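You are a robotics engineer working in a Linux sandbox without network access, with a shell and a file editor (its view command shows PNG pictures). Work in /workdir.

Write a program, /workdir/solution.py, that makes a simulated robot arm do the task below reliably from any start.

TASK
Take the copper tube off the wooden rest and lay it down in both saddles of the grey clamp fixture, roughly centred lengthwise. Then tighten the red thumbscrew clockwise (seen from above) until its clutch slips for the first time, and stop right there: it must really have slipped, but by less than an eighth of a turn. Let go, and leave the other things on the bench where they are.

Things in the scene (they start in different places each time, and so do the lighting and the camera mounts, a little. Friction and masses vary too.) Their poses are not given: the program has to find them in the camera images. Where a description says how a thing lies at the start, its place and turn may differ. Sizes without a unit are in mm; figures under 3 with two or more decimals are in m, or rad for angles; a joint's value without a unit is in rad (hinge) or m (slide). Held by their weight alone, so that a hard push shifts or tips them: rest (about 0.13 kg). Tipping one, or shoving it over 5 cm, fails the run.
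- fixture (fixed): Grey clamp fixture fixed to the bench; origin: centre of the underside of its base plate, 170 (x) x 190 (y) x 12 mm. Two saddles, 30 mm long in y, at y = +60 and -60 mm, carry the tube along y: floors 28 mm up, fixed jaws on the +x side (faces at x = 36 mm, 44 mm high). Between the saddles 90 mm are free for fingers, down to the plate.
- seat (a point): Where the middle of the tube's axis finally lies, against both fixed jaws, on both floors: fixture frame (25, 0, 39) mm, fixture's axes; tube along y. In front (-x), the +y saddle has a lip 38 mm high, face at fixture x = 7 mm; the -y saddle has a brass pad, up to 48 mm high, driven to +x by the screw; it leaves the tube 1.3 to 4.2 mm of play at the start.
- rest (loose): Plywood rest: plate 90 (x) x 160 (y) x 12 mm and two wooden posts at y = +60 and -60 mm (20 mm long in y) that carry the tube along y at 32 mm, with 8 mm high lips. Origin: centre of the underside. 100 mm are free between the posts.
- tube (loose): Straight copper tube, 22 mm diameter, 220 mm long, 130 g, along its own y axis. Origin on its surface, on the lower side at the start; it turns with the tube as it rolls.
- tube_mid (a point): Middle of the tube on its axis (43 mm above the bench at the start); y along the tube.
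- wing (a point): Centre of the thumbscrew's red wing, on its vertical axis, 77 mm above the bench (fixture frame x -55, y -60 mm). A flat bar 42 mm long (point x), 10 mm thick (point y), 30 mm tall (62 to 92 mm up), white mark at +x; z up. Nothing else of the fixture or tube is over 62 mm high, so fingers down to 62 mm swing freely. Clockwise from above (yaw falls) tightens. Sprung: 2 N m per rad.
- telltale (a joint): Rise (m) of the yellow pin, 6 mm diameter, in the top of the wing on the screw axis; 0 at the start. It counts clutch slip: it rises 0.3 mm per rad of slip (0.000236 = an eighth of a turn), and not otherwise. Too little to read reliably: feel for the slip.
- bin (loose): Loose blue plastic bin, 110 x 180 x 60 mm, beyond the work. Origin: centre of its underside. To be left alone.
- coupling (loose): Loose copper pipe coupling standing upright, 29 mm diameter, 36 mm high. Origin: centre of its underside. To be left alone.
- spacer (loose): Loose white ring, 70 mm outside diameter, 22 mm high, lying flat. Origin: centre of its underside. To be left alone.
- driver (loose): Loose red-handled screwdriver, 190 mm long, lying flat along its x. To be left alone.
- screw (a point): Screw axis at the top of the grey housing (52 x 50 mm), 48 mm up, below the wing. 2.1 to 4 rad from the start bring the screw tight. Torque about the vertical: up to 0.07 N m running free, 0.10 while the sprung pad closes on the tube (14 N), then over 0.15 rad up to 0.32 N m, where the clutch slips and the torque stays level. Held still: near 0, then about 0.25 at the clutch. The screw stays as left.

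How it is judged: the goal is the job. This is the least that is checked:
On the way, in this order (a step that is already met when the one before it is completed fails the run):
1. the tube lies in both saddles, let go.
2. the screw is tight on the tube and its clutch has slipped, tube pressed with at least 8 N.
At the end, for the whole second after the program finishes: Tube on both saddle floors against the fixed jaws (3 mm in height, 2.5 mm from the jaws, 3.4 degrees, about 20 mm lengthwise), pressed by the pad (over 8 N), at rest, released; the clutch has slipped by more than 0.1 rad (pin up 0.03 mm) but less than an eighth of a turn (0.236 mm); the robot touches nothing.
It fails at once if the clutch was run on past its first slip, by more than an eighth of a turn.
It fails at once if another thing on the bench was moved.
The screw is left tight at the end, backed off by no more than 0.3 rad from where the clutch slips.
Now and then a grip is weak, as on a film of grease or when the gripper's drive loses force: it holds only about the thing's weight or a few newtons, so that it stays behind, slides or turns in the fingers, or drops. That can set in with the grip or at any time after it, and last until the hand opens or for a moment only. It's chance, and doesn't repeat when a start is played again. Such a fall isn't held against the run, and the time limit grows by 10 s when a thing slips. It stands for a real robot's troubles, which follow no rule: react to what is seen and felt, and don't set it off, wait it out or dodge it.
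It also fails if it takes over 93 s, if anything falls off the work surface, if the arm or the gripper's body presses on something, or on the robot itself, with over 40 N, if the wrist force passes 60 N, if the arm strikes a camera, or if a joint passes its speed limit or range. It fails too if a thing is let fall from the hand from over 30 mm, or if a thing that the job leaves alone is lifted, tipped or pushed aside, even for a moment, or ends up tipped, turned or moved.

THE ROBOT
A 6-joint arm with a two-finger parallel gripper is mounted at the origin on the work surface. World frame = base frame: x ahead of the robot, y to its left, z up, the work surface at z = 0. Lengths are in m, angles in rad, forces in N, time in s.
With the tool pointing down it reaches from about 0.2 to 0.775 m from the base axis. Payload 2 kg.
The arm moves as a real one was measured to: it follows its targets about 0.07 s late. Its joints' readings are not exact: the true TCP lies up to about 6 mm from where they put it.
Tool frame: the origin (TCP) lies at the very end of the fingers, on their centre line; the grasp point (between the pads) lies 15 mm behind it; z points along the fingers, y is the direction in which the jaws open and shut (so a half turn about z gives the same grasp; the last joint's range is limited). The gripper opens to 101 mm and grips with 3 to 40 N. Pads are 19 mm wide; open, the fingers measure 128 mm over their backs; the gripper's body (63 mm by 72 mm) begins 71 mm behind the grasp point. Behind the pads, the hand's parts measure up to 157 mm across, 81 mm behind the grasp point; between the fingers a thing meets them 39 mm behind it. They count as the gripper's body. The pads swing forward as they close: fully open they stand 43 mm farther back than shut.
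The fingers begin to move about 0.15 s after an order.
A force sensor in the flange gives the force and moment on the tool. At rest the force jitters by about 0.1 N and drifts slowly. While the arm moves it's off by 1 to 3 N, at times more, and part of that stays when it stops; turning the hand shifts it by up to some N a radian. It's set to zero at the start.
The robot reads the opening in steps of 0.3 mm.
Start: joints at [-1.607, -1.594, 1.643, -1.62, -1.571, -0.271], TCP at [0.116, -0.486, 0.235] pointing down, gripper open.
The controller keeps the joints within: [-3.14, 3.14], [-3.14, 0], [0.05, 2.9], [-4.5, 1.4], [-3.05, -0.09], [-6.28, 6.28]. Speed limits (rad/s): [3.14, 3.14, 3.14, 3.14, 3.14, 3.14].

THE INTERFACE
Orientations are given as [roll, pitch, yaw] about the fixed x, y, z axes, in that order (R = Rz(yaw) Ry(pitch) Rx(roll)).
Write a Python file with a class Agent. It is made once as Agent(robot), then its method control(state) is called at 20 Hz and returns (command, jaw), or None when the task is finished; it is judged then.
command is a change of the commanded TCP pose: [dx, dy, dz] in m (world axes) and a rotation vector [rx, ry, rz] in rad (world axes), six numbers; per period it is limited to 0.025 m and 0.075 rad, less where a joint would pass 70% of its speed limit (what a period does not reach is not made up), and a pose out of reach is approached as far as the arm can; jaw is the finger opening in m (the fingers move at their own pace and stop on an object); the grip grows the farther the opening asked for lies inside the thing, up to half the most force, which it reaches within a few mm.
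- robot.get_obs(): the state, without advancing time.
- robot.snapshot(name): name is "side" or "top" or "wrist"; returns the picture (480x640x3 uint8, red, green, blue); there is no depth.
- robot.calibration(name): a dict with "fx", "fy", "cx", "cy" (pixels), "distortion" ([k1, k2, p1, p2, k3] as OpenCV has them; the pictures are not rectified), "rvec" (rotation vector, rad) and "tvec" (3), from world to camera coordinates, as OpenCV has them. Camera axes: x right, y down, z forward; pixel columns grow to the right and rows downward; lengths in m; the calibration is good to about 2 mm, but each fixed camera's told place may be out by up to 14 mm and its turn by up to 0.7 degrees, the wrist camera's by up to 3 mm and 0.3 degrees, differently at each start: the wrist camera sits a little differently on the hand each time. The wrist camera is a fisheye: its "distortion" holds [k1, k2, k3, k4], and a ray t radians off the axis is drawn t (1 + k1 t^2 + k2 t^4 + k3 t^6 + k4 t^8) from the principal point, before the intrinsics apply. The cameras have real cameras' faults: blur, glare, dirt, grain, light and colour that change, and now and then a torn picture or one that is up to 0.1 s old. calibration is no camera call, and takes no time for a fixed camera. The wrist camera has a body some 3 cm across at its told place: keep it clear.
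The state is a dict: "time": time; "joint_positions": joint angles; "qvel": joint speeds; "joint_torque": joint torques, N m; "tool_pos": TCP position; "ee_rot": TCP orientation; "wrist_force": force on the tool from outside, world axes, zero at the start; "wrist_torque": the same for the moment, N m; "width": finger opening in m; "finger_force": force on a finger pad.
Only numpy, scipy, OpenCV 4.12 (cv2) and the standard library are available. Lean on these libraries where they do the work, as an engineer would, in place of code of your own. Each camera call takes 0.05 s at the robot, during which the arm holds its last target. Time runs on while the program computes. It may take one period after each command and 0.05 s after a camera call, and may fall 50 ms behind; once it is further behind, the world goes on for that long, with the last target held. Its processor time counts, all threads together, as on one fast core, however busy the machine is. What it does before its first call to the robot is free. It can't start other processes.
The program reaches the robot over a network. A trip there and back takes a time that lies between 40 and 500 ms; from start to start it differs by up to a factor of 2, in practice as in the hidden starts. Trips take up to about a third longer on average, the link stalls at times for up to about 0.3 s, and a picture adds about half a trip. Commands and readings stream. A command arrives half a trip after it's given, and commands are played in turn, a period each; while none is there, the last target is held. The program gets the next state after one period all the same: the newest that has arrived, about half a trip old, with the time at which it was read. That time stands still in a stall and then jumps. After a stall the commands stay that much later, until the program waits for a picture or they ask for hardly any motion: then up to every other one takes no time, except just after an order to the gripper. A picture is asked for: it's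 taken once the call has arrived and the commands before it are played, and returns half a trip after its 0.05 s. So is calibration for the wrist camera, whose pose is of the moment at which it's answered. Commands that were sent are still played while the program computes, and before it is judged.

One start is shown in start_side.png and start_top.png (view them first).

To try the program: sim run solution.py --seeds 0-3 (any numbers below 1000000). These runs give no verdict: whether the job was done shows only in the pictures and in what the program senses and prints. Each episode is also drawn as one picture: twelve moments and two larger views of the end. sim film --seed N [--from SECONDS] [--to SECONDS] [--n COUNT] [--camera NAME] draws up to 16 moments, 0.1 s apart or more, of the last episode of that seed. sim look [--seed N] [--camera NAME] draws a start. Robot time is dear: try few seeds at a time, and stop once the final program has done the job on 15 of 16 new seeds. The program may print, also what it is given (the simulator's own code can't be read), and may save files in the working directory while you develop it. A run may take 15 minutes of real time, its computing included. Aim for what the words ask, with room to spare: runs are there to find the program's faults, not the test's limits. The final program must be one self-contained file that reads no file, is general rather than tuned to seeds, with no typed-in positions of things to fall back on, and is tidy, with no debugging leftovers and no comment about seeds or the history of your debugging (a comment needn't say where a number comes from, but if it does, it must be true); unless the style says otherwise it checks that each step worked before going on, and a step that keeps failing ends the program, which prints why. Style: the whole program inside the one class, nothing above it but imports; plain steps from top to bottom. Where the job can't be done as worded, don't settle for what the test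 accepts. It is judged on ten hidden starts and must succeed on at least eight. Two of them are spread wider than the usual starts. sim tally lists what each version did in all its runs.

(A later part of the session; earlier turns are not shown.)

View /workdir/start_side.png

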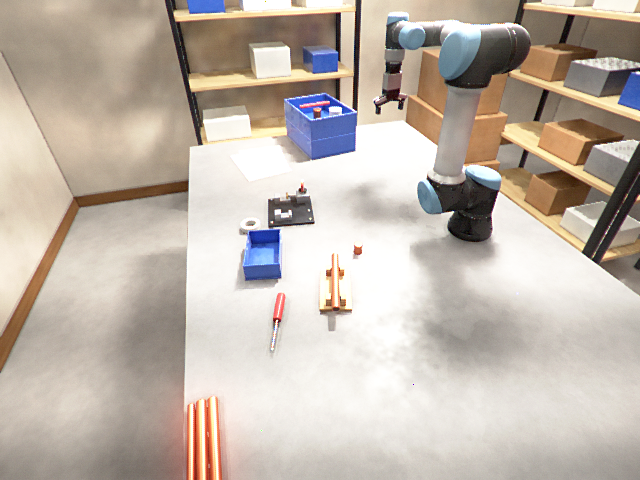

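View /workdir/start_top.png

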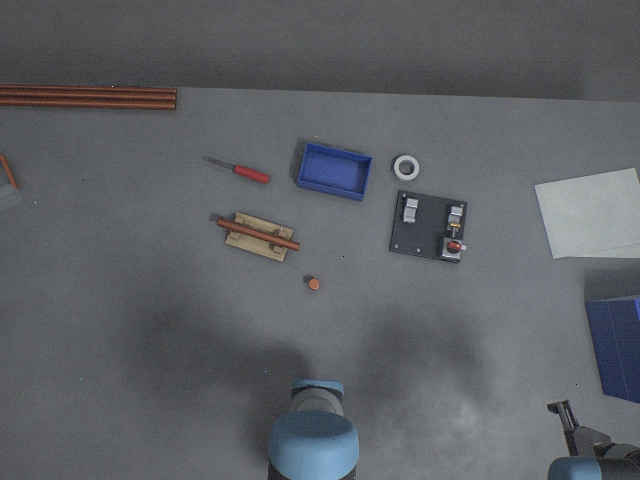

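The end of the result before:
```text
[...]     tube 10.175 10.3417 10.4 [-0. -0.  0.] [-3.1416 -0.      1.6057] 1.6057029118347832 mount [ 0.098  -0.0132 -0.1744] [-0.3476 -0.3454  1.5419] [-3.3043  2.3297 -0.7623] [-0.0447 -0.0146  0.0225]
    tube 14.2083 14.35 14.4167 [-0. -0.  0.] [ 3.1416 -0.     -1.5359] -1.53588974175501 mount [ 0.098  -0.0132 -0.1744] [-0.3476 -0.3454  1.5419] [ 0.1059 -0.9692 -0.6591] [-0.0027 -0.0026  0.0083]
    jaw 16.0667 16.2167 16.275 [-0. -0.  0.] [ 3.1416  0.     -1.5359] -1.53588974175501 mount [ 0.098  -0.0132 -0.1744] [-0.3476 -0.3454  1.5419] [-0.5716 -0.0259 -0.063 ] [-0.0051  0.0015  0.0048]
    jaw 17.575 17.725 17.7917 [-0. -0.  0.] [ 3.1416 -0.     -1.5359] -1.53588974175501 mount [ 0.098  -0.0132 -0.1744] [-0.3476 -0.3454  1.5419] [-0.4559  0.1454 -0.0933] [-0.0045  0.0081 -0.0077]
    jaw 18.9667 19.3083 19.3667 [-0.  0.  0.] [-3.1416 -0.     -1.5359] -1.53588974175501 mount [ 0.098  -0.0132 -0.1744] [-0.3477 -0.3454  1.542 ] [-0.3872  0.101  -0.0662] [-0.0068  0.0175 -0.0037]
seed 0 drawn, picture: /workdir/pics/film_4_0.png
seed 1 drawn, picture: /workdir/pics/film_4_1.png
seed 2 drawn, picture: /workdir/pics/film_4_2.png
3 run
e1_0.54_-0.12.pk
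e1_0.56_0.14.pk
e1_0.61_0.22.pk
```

```bash
cd /workdir; python3 -c "
import cv2,numpy as np,pickle,glob
D=[pickle.load(open(f,'rb')) for f in sorted(glob.glob('d/e1*'))]
r=[np.hstack([d[i]['im'] for i in (1,2,3)]) for d in D]
cv2.imwrite('m.png',np.vstack(r)[...,::-1])
r=[np.hstack([d[i]['im'] for i in (4,5,7)]) for d in D]
cv2.imwrite('m2.png',np.vstack(r)[...,::-1])
"
```

View /workdir/m.png

View /workdir/m2.png

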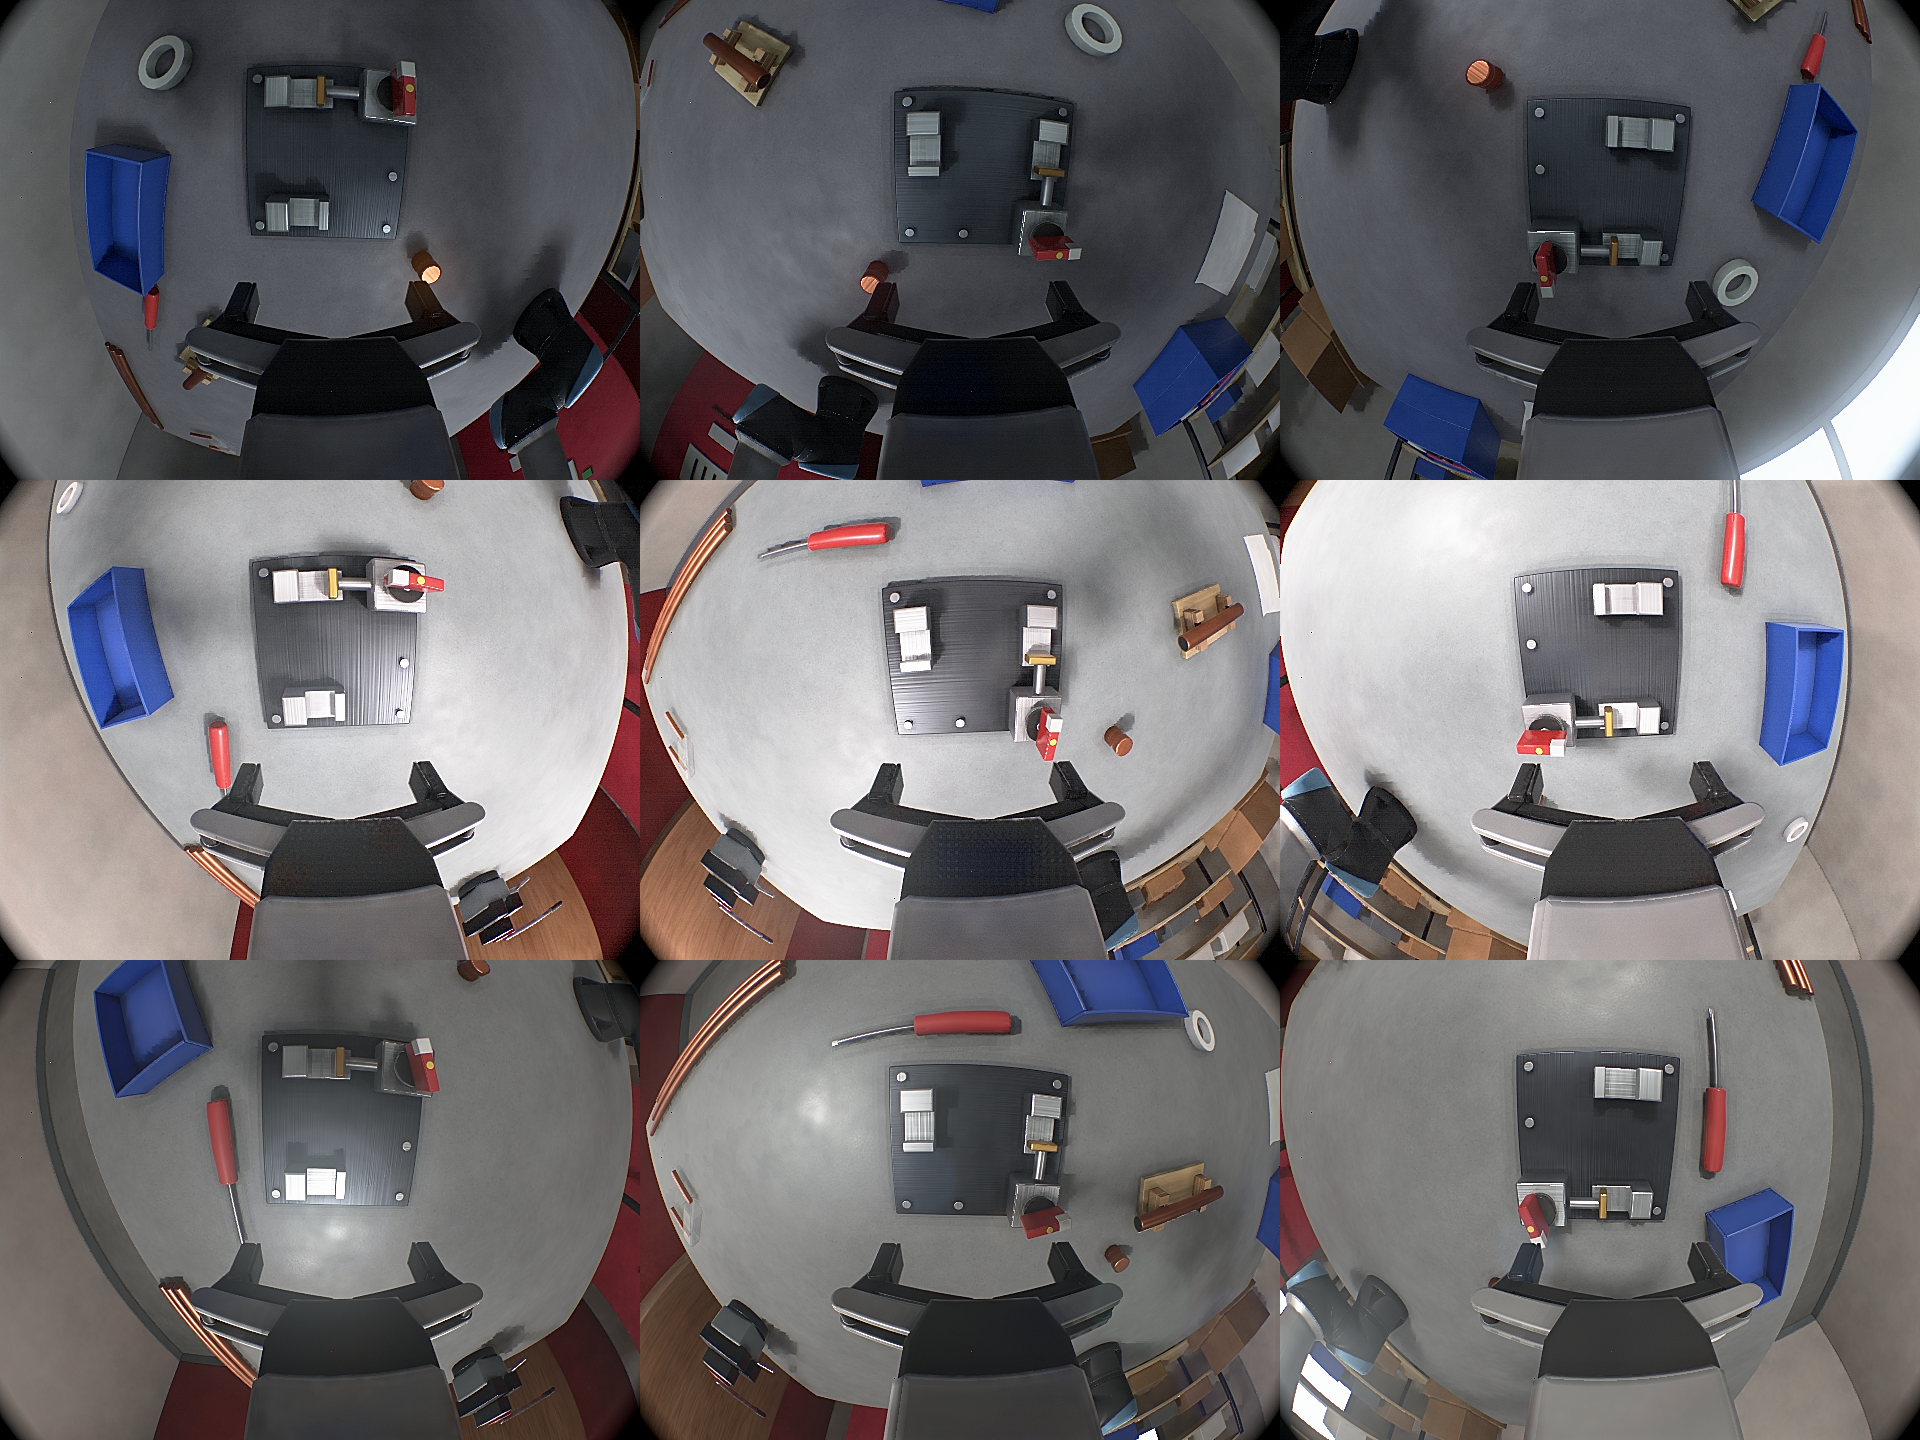

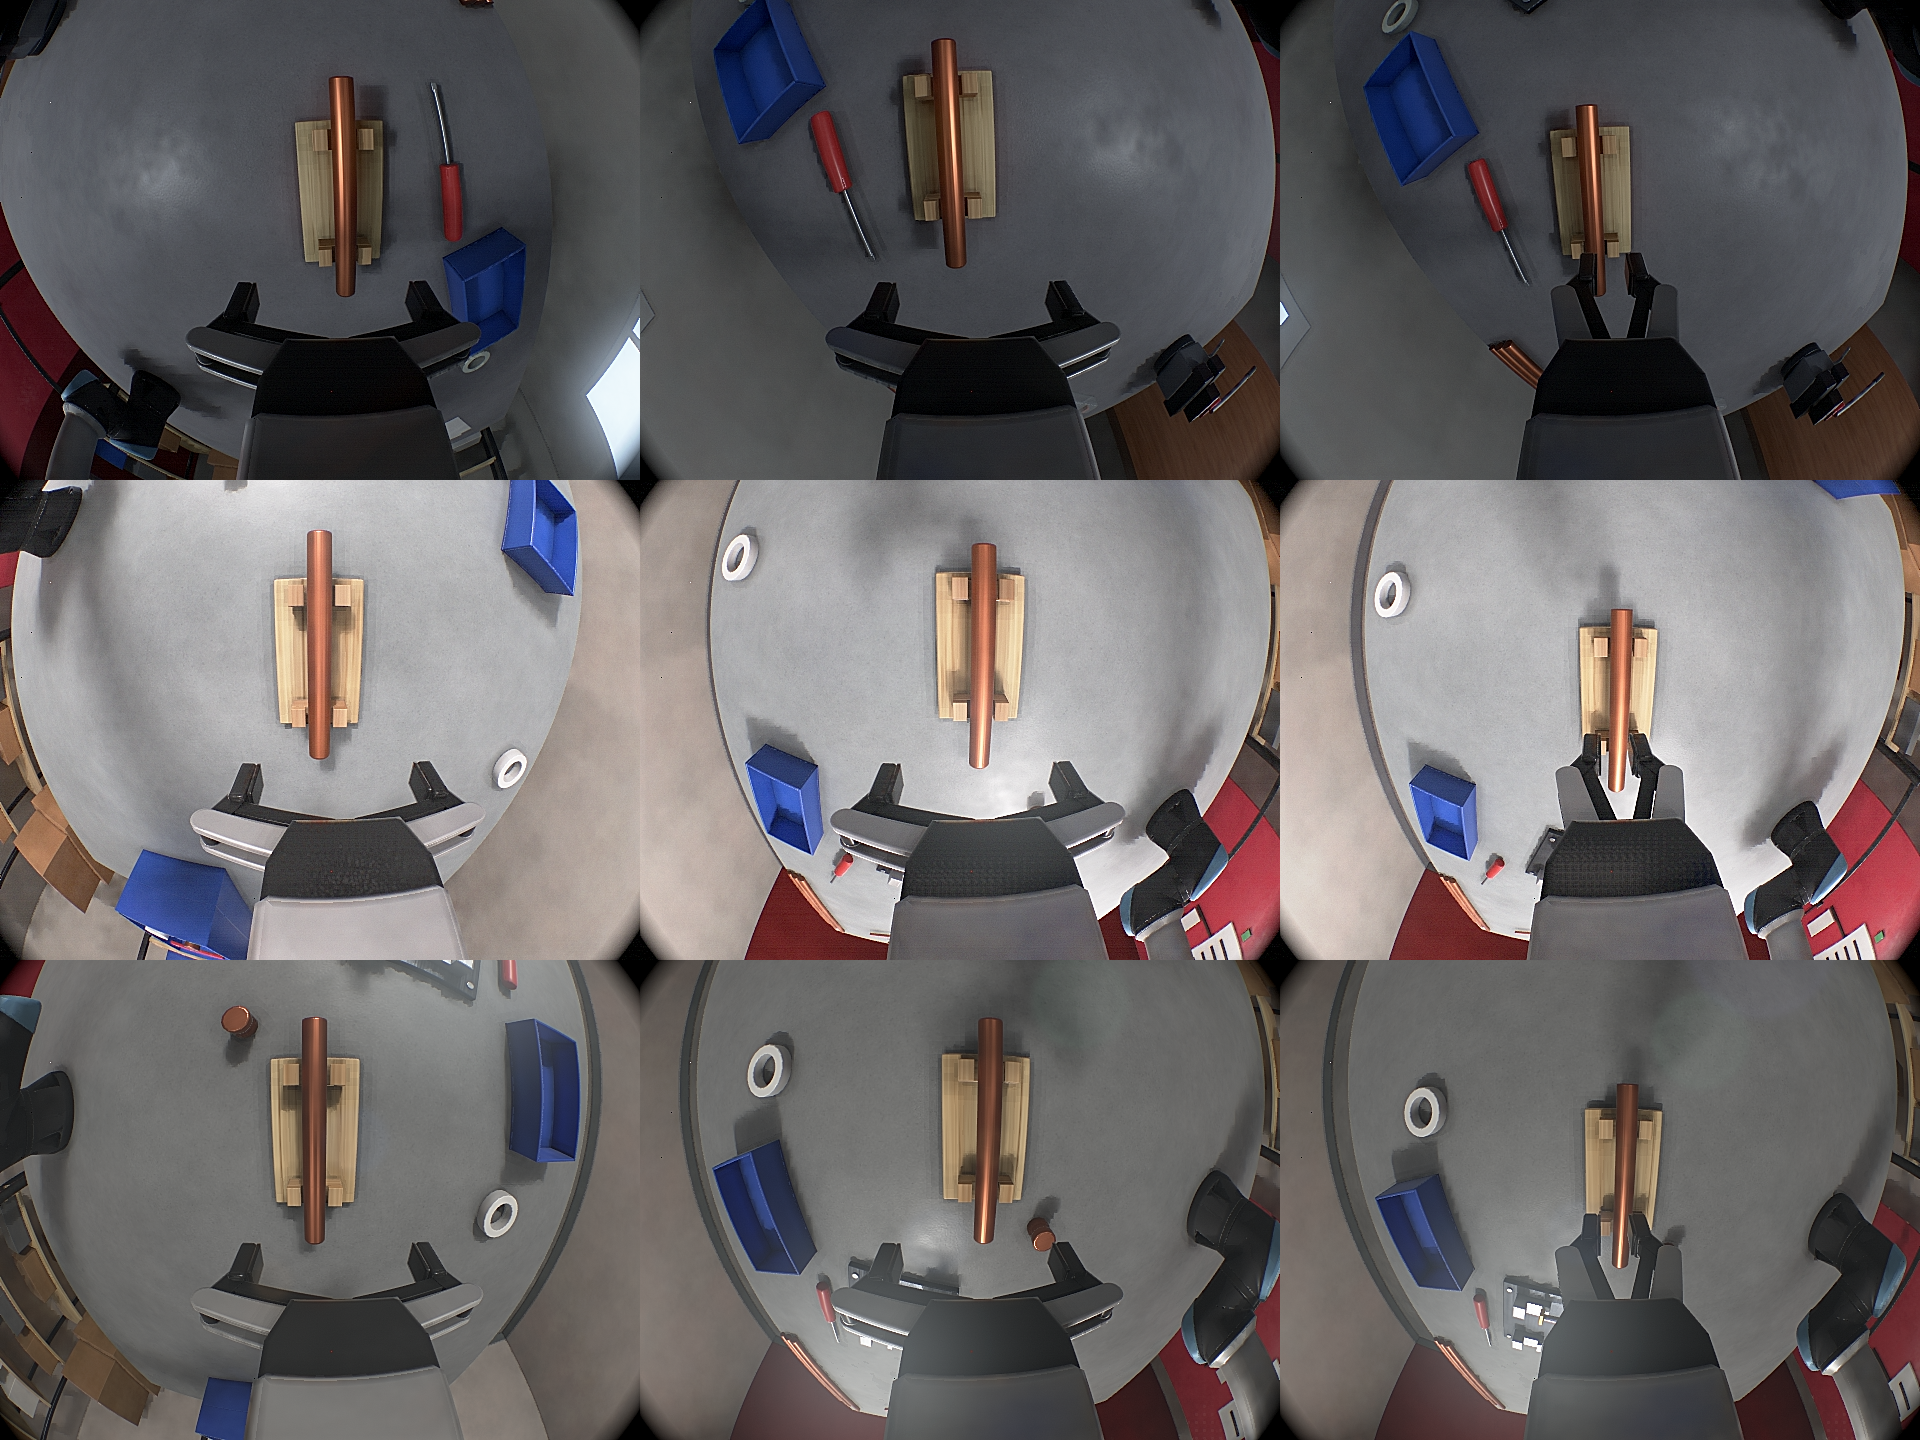

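```bash
cd /workdir; cat > lib.py <<'E'
import cv2,numpy as np,pickle,glob
from scipy.spatial.transform import Rotation as R
np.set_printoptions(precision=4,suppress=True,linewidth=200)
D=[pickle.load(open(f,'rb')) for f in sorted(glob.glob('d/e1*'))]
def proj(P,cal):
    K=np.array([[cal['fx'],0,cal['cx']],[0,cal['fy'],cal['cy']],[0,0,1]])
    return cv2.fisheye.projectPoints(P.reshape(1,-1,3).astype('f8'),np.array(cal['rvec']),np.array(cal['tvec']),K,np.array(cal['distortion']))[0].reshape(P.shape[:-1]+(2,))
def rect(v,pose,z,half=.12,px=.0004):
    X,Y=np.meshgrid(np.arange(-half,half,px),np.arange(half,-half,-px))
    c,s=np.cos(pose[2]),np.sin(pose[2])
    P=np.dstack([pose[0]+c*X-s*Y,pose[1]+s*X+c*Y,X*0+z])
    return cv2.remap(v['im'],proj(P,v['cal']).astype('f4'),None,cv2.INTER_CUBIC)
E
python3 -c "
from lib import *
r=[np.hstack([rect(d[i],d[i]['f'][1:],.012) for i in (1,2,3)]) for d in D]
m=np.vstack(r)[...,::-1]; m=(255*(m/255)**.7).astype('u1')
cv2.imwrite('m.png',m)
"
```

View /workdir/m.png

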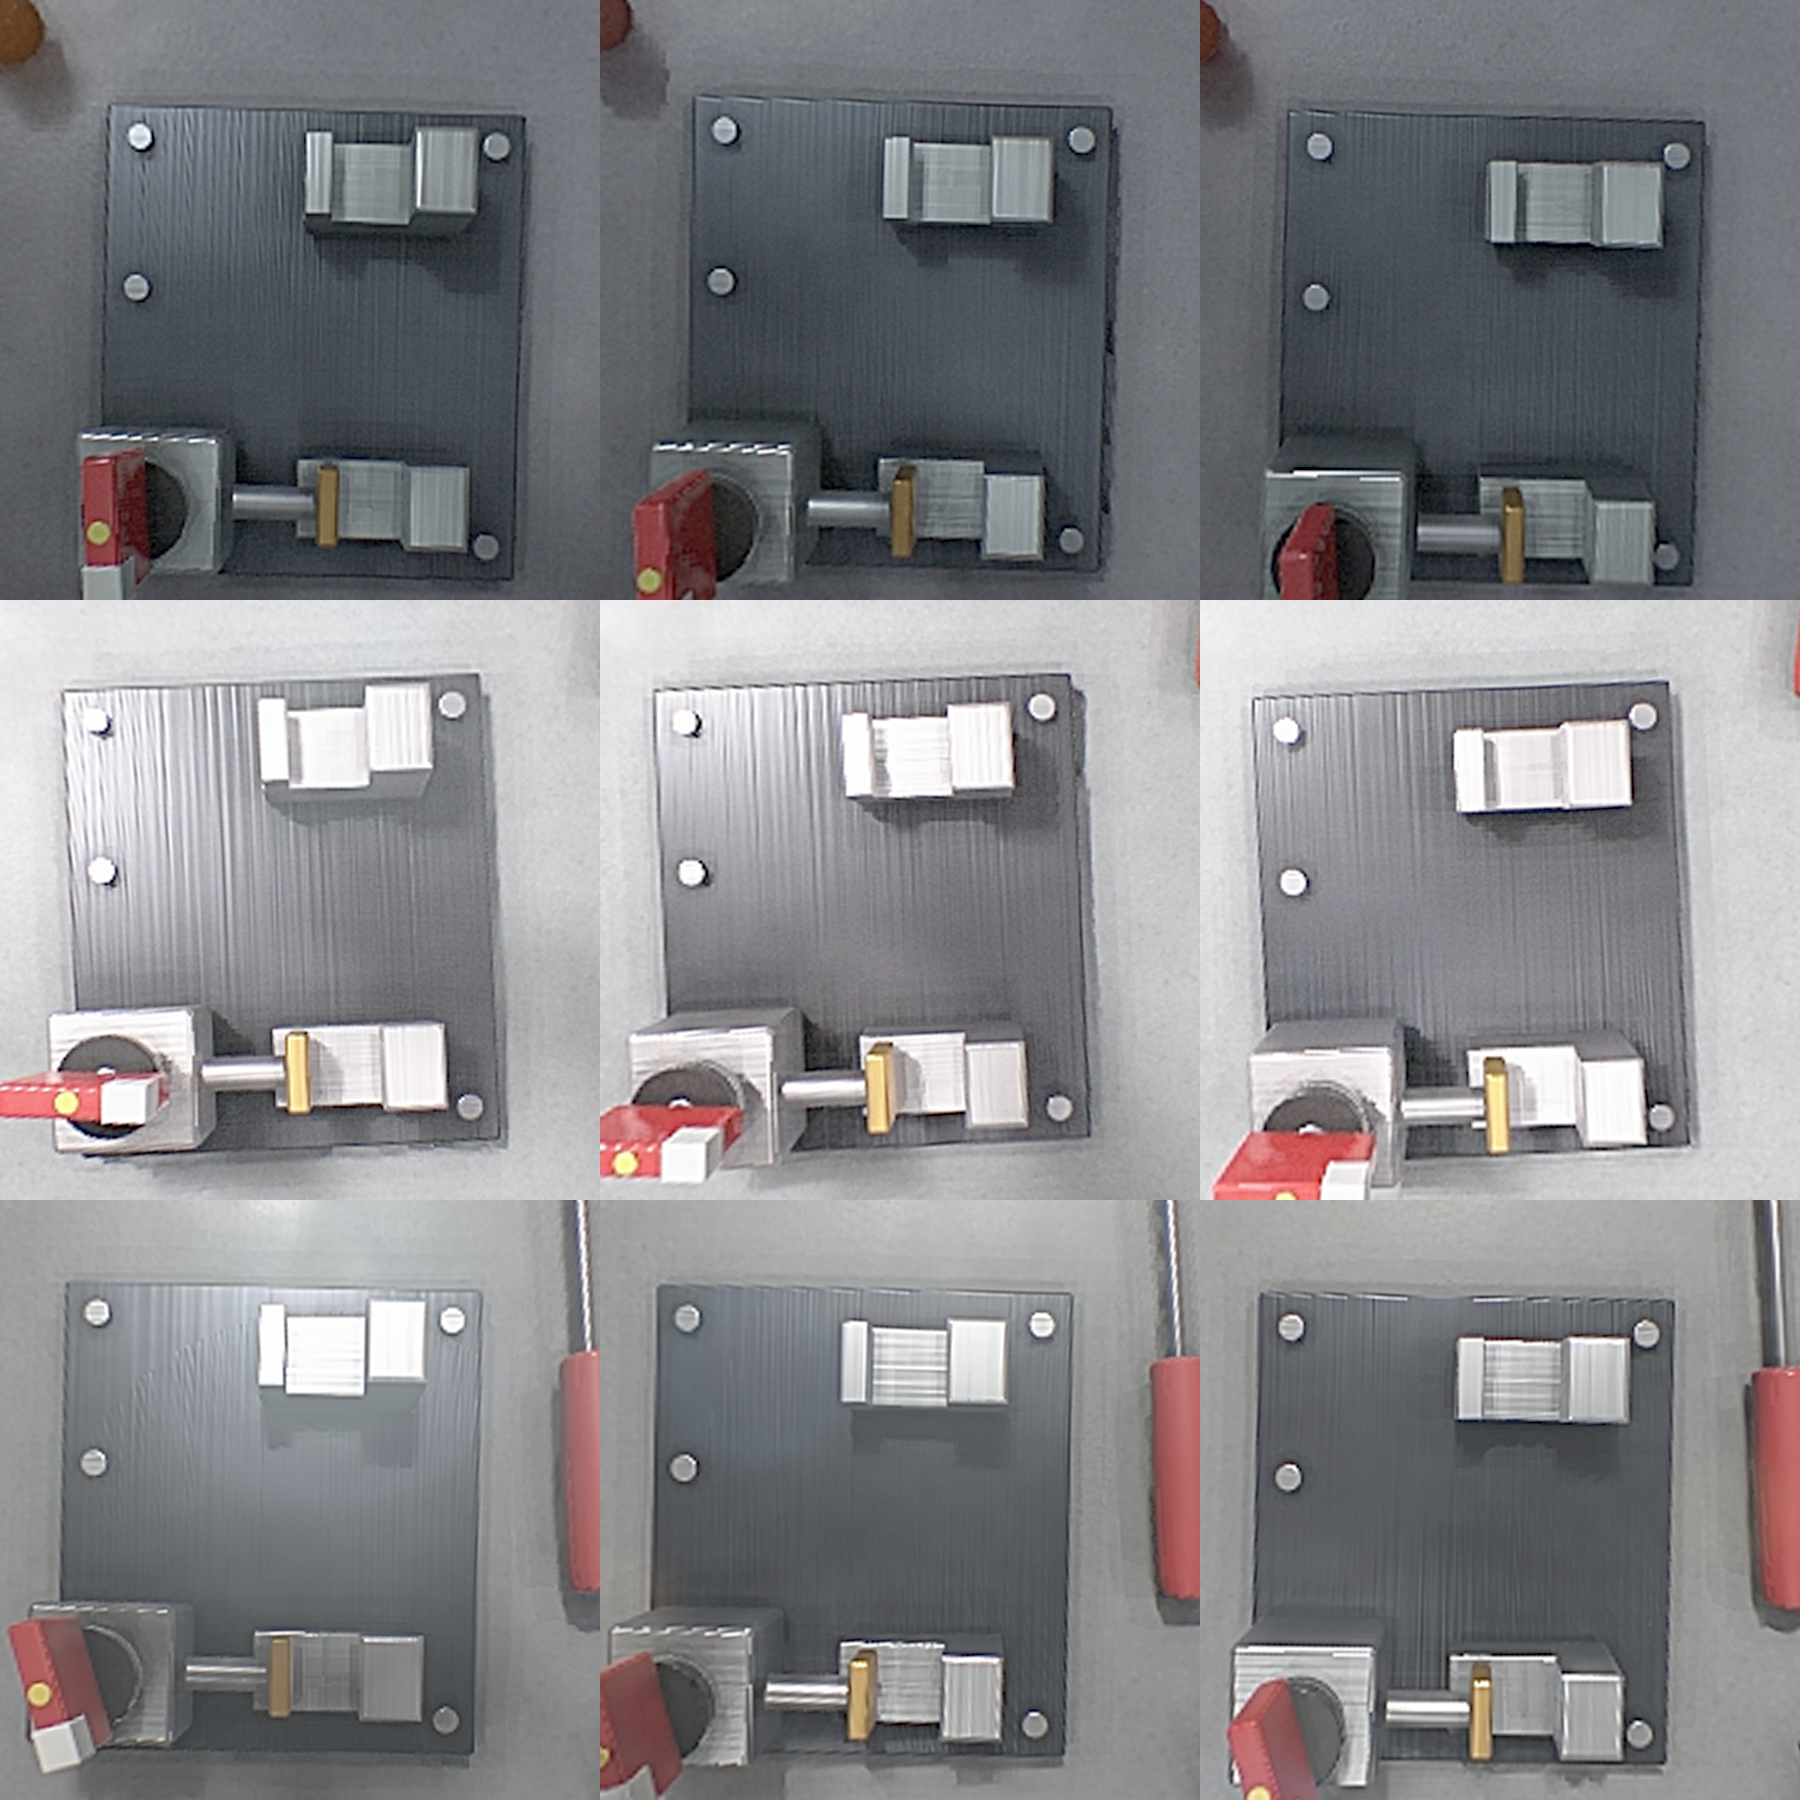

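```bash
cd /workdir; cat > geo.py <<'E'
from lib import *
from scipy.optimize import least_squares
from scipy.ndimage import map_coordinates as mc
B0=np.array([[-72,82,15],[72,82,15],[-72,22,15],[72,-82,15]])/1e3
def W(p,P): return R.from_rotvec([p[4],p[5],p[3]]).apply(P)+p[:3]
def patch(v,c,half,px=.0005):
    g=np.arange(-half,half+px/2,px);X,Y=np.meshgrid(g,g);P=np.dstack([c[0]+X,c[1]+Y,X*0+c[2]])
    return cv2.remap(v['im'],proj(P,v['cal']).astype('f4'),None,cv2.INTER_CUBIC).astype('f4'),P
def disc(m,P,r,px=.0005):
    n=int(1.6*r/px);X,Y=np.meshgrid(*[np.arange(-n,n+1)*px]*2);t=np.clip((r-np.hypot(X,Y))/.001+.5,0,1).astype('f4')
    s=cv2.matchTemplate(m,t,cv2.TM_CCOEFF_NORMED);s=cv2.resize(s,None,fx=5,fy=5,interpolation=cv2.INTER_CUBIC);_,b,_,(u,w)=cv2.minMaxLoc(s)
    return P[0,0]+np.array([(u-2)/5+n,(w-2)/5+n,0])*px,b
def cam(v,m):
    c=dict(v['cal']);Rc=R.from_rotvec(c['rvec']);d=R.from_rotvec(m[3:]);c['rvec']=(d*Rc).as_rotvec();c['tvec']=d.apply(c['tvec'])+m[:3];return c
obs=[];P0=[]
init={0:(.006,-.017),1:(-.008,.006),2:(-.012,-.009)}
for k,d in enumerate(D):
    f=d[1]['f'];p=np.array([f[1],f[2],0,f[3],0,0]);p[:3]=W(p,np.r_[init[k],0]);P0.append(p)
    for i in (1,2,3):
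        v=d[i];got=[]
        for j,b in enumerate(B0):
            im,P=patch(v,W(p,b),.02);q,s=disc(im.mean(2),P,.005);print(k,i,j,round(s,2));got.append(q)
            obs.append((k,i,j,proj(q,v['cal'])))
        im,P=patch(v,W(p,[-.055,-.06,.092]),.02);q,s=disc(im[...,1]-im[...,2],P,.003);print('pin',s);obs.append((k,i,4,proj(q,v['cal'])))
        A=cv2.estimateAffinePartial2D(B0[:,:2]*1e3,np.array(got)[:,:2]*1e3,method=cv2.LMEDS)[0]
        for e,(ax,val,rng) in enumerate([(0,-85,(0,70)),(0,85,(-70,70)),(1,95,(-70,-10)),(1,-95,(-15,-5))]):
            for t in np.linspace(*rng,4):
                o=np.arange(-4,4,.1);Q=np.zeros((len(o),15,2));Q[...,ax]=val+np.sign(val)*o[:,None];Q[...,1-ax]=t+np.linspace(-5,5,15)
                Q=(Q@A[:,:2].T+A[:,2])/1e3;uv=proj(np.dstack([Q,Q[...,0]*0+.012]),v['cal'])
                pr=mc(v['im'].mean(2),[uv[...,1],uv[...,0]],order=3).mean(1);j=np.argmax(np.gradient(pr));obs.append((k,i,(ax,val/1e3),uv[j,7]))
def res(x):
    B=np.vstack([np.c_[x[:8].reshape(4,2),[x[8]]*4],[-.055,-.06,x[9]]]);r=[]
    for k,i,j,uv in obs:
        p=x[10+12*k:16+12*k];c=cam(D[k][i],x[16+12*k:22+12*k])
        if isinstance(j,int): r+=list(proj(W(p,B[j]),c)-uv)
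        else:
            K=np.array([[c['fx'],0,c['cx']],[0,c['fy'],c['cy']],[0,0,1]]);n=np.r_[cv2.fisheye.undistortPoints(uv.reshape(1,1,2),K,c['distortion']).ravel(),1]
            Rc=R.from_rotvec(c['rvec']).inv();Rf=R.from_rotvec([p[4],p[5],p[3]]).inv();o=Rf.apply(-Rc.apply(c['tvec'])-p[:3]);n=Rf.apply(Rc.apply(n));q=o+n*(.012-o[2])/n[2];r.append((q[j[0]]-j[1])*500)
    for k in range(3): r+=list(x[16+12*k:22+12*k]/np.array([.002]*3+[.004]*3)*.2)
    r.append((x[9]-.0925)*1000)
    return np.array(r)
x0=np.r_[B0[:,:2].ravel(),.015,.092,np.concatenate([np.r_[p,np.zeros(6)] for p in P0])]
s=least_squares(res,x0,loss='soft_l1',f_scale=.3,x_scale=.001);print(s.x[:10]*1e3);print(s.x[10:].reshape(3,12));print(np.round(s.fun,1))
o=[]
for k in range(3):
    p=s.x[10+12*k:16+12*k];row=[]
    for i,z in ((1,.044),(3,.044),(1,.092)):
        X,Y=np.meshgrid(np.arange(-.1,.1,.0004),np.arange(.1,-.1,-.0004));P=W(p,np.dstack([X,Y,X*0+z]).reshape(-1,3)).reshape(500,500,3)
        im=cv2.remap(D[k][i]['im'],proj(P,cam(D[k][i],s.x[16+12*k:22+12*k])).astype('f4'),None,2);im[::4,340]=(0,255,0);im[[62,137,362,437],::4]=(0,255,0);im[400,112]=0;row.append(im)
    o.append(np.hstack(row))
cv2.imwrite('m.png',np.vstack(o)[...,::-1])
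E
python3 geo.py
```

View /workdir/m.png

```text
0 1 0 0.86
0 1 1 0.9
0 1 2 0.91
0 1 3 0.91
pin 0.984126091003418
0 2 0 0.89
0 2 1 0.93
0 2 2 0.92
0 2 3 0.88
pin 0.9584183692932129
0 3 0 0.93
0 3 1 0.84
0 3 2 0.93
0 3 3 0.57
pin 0.9597799777984619
1 1 0 0.34
1 1 1 0.92
1 1 2 0.26
1 1 3 0.91
pin 0.9510205984115601
1 2 0 0.38
1 2 1 0.96
1 2 2 0.4
1 2 3 0.94
pin 0.9261236190795898
1 3 0 0.33
1 3 1 0.9
1 3 2 0.2
1 3 3 0.7
pin 0.8651902079582214
2 1 0 0.9
2 1 1 0.9
2 1 2 0.92
2 1 3 0.93
pin 0.9780653715133667
2 2 0 0.91
2 2 1 0.92
2 2 2 0.92
2 2 3 0.91
pin 0.9575389623641968
2 3 0 0.93
2 3 1 0.91
2 3 2 0.92
2 3 3 0.75
pin 0.9660868644714355
[-69.9214  80.6769  71.8327  80.1826 -70.3802  20.5897  72.5801 -80.1196  16.5161  93.6114]
[[ 0.542  -0.1336 -0.0038  0.2914  0.01    0.0013 -0.0037  0.0016  0.0007 -0.0001 -0.0015 -0.0002]
 [ 0.5487  0.1385 -0.0004 -0.3541  0.1087  0.0107 -0.0107  0.0008  0.0005 -0.0027  0.0497  0.0041]
 [ 0.5924  0.2135 -0.0052 -0.2269  0.0029 -0.0009 -0.002   0.0031  0.0011  0.001   0.003   0.0018]]
[ -0.4   0.1   0.1   0.3   0.    0.1  -0.6   0.1   0.2  -0.2  -0.1  -0.   -0.1  -0.1  -0.1  -0.3  -0.2   1.2  -1.5   0.2  -0.1   0.   -0.1   0.   -0.   -0.1   0.1  -0.2   0.1   0.    0.1  -0.    0.2
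  -0.6   0.5   0.1   0.1  -0.1  -0.3   0.    1.5  -0.1   1.5   1.5  -0.8  -0.8   0.5   0.1   0.2   0.2   0.2   0.2   0.1  -0.2  -0.2   0.1  -0.1  -0.2  -0.6  -0.1   0.   -0.3   0.1   0.    0.1   0.2
   0.1  -0.1  -0.    0.1   0.2   0.2  -0.1   0.1   0.    0.   -0.2  -0.3   9.9  -9.4  -5.    2.6  -2.4 -12.2   8.2   1.5  -0.    0.4   2.1   1.7   1.4   2.8   0.2   2.2   1.6  -0.2   0.1   0.    2.8
   0.4   1.2   1.1   1.1   2.8  -1.5   4.4   0.3  -8.8  -4.4  -2.1   1.1   1.9  -1.3  -0.1   0.1  -0.3   0.6  -0.    0.9  -0.9  -0.2  -2.1  -4.9  -4.3  -3.6  -3.   -2.   -2.   -1.9  -1.9  -1.   20.2
  14.   -1.4  -1.8   3.   -0.1  -2.8   0.9  -4.7  -3.2  -0.2   1.   -0.9  -0.5  -2.9  -3.1  -0.9   1.    0.3   1.8   2.2   1.8   1.9   0.2   0.2  -0.1  -0.    0.4  -0.    0.1  -0.   -0.1   0.    0.
  -0.2   0.    0.    0.    0.   -0.   -0.1   0.    0.2  -0.1   0.1   0.3   0.5  -0.1  -0.1  -0.1  -0.1  -0.2  -0.1   0.    0.3  -0.2   0.    0.1  -0.4  -0.    0.1   0.    0.   -0.1   0.2   0.    0.1
   0.   -0.    0.1   0.    0.2   0.2  -0.3  -0.3  -0.3  -0.3   0.2   0.1  -0.2   0.4  -0.   -0.   -0.1   0.2   0.    0.1  -0.    0.    0.1  -0.1  -0.1  -0.1  -0.2  -0.3  -0.8  -0.9  -1.   -0.5   0.1
   0.1   0.1   0.1  -0.4   0.2   0.1  -0.   -0.1  -0.   -1.1   0.1   0.1  -0.1   2.5   0.2  -0.2   0.3   0.1   0.1   0.2   0.1   1.1]
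```

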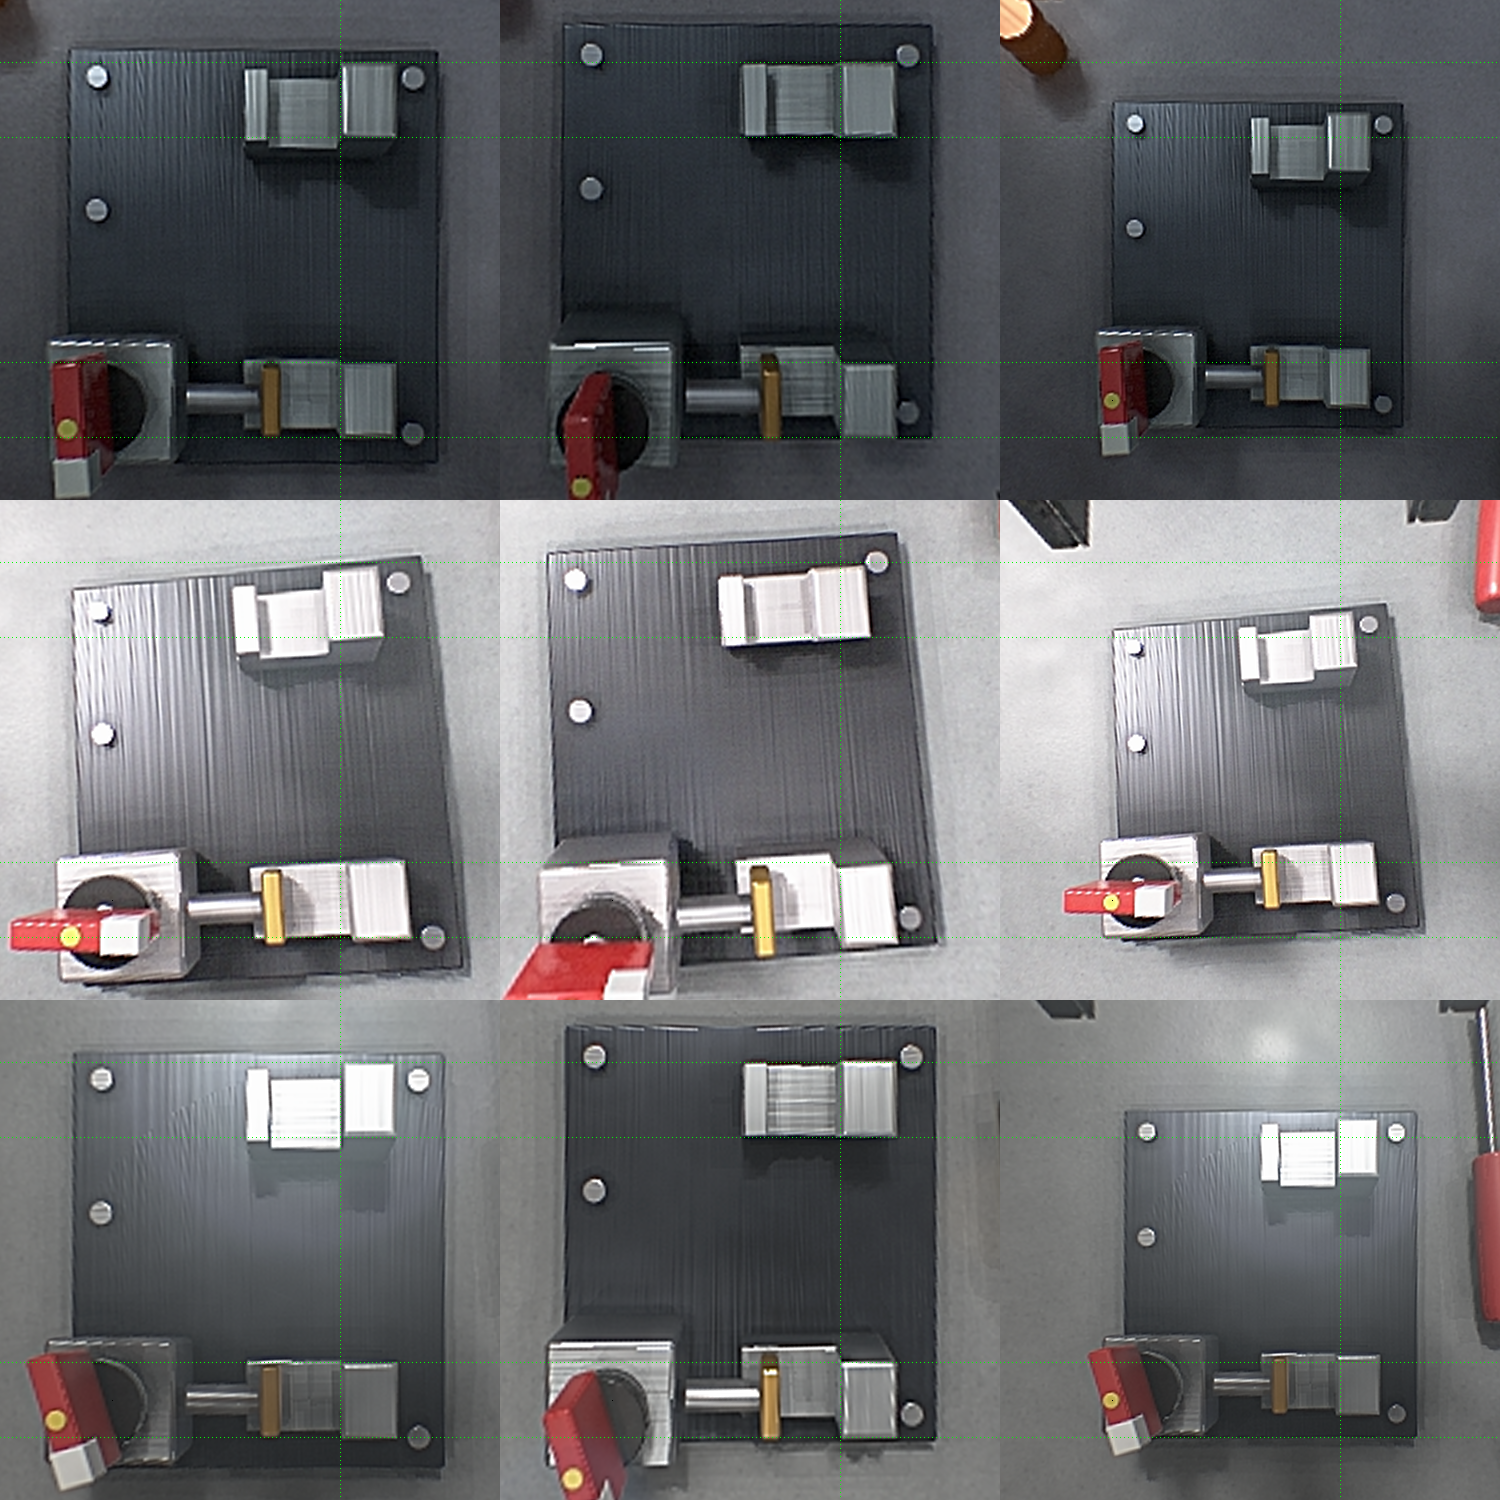

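```bash
cd /workdir; sed -i 's/P0.append(p)/p[3]+=(.045 if k==1 else -.02);P0.append(p)/; s/1:(-.008,.006)/1:(-.008,-.003)/; s/^B0=.*/B0=np.array([[-70,80,16],[70,80,16],[-70,20,16],[70,-80,16]])\/1e3/' geo.py; python3 geo.py | tr '\n' ' ' | fold -w 200
```

View /workdir/m.png

```text
0 1 0 0.85 0 1 1 0.9 0 1 2 0.9 0 1 3 0.91 pin 0.9794051051139832 0 2 0 0.88 0 2 1 0.93 0 2 2 0.92 0 2 3 0.88 pin 0.958191454410553 0 3 0 0.92 0 3 1 0.84 0 3 2 0.93 0 3 3 0.57 pin 0.9578205943107605 1 
1 0 0.4 1 1 1 0.92 1 1 2 0.7 1 1 3 0.9 pin 0.9497826099395752 1 2 0 0.46 1 2 1 0.96 1 2 2 0.9 1 2 3 0.94 pin 0.9270956516265869 1 3 0 0.83 1 3 1 0.91 1 3 2 0.96 1 3 3 0.69 pin 0.9264812469482422 2 1 0
 0.89 2 1 1 0.9 2 1 2 0.92 2 1 3 0.94 pin 0.9754358530044556 2 2 0 0.91 2 2 1 0.91 2 2 2 0.92 2 2 3 0.91 pin 0.9543296098709106 2 3 0 0.93 2 3 1 0.91 2 3 2 0.92 2 3 3 0.75 pin 0.9656608700752258 [-70.
311   80.5696  71.9104  80.1752 -70.377   20.3791  72.2033 -79.9985  16.3467  93.0818] [[ 0.542  -0.1336 -0.0036  0.2904  0.0103  0.0003 -0.0038  0.0016  0.0007 -0.     -0.0013 -0.0001]  [ 0.5444  0.1
319 -0.0029 -0.2694  0.0034 -0.     -0.0009  0.0024  0.0009  0.0018 -0.0028 -0.001 ]  [ 0.5925  0.2135 -0.0049 -0.2272  0.0022 -0.0014 -0.002   0.0034  0.0011  0.0021  0.003   0.0018]] [-0.   0.1 -0.1
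  0.3  0.  -0.  -0.4  0.1  0.1 -0.  -0.  -0.  -0.1 -0.1 -0.1 -0.3 -0.2  1.1 -1.7  0.2 -0.1  0.  -0.   0.  -0.  -0.1  0.2  0.   0.2 -0.1  0.2 -0.1  0.1 -0.2  0.2 -0.1  0.1 -0.1 -0.3  -0.   1.5 -0.1  1.
4  1.5 -0.9 -0.8  0.4  0.1  0.3  0.2  0.2  0.2 -0.1 -0.2 -0.1  0.2 -0.1 -0.1 -1.1 -0.2 -0.  -0.6  0.1 -0.   0.1  0.2  0.  -0.1 -0.1 -0.   0.2  0.2 -0.1  0.1  0.1  0.  -0.1 -0.3  -0.3 -0.2  0.1  0.2  0
.   0.  -0.   0.   0.  -0.1  0.2  0.1 -0.1 -0.1  1.6 -0.1  1.8  1.6 -0.   0.1  0.1 -0.2 -2.3 -0.  -0.  -0.1 -0.3 -0.3 -0.4 -0.1 -0.1 -0.1  0.1 -0.3  0.1 -0.2  0.1  0.1 -0.1  -0.2 -0.1 -0.1  2.3  2.2  
0.1  0.1 -0.1 -0.1  0.2  0.2  0.1  0.1  0.   0.1  0.2 -0.1 -0.1 -0.1 -0.4  0.  -0.   0.  -0.   0.   0.   0.   1.7  1.9 -0.3 -0.3  0.1  0.1  0.  -0.1  0.2  0.2  0.1  0.   0.1 -0.1  0.2 -0.   0.  -0.1  
0.2  0.1 -0.  -0.1  0.   0.   0.  -0.  -0.2 -0.2 -0.   0.1 -0.1  0.   0.3  0.4 -0.  -0.  -0.1 -0.1 -0.2  0.1  0.   0.1 -0.1  0.   0.1 -0.1 -0.2  0.   0.1  0.  -0.1   0.1  0.  -0.  -0.1 -0.1  0.  -0.1 
 0.1  0.1 -0.2 -0.2 -0.2 -0.2 -0.1  0.1 -0.   0.5  0.   0.1 -0.2  0.2  0.2 -0.1 -0.  -0.   0.1 -0.1 -0.2 -0.2 -0.3 -0.4 -0.9 -0.9 -1.  -0.5  0.1  0.2  0.2  0.2  -0.4  0.2  0.1 -0.  -0.1 -0.  -0.1  0.2
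  0.1  0.1 -0.1 -0.  -0.2  0.3  0.1  0.1  0.1  0.1  0.6]
```

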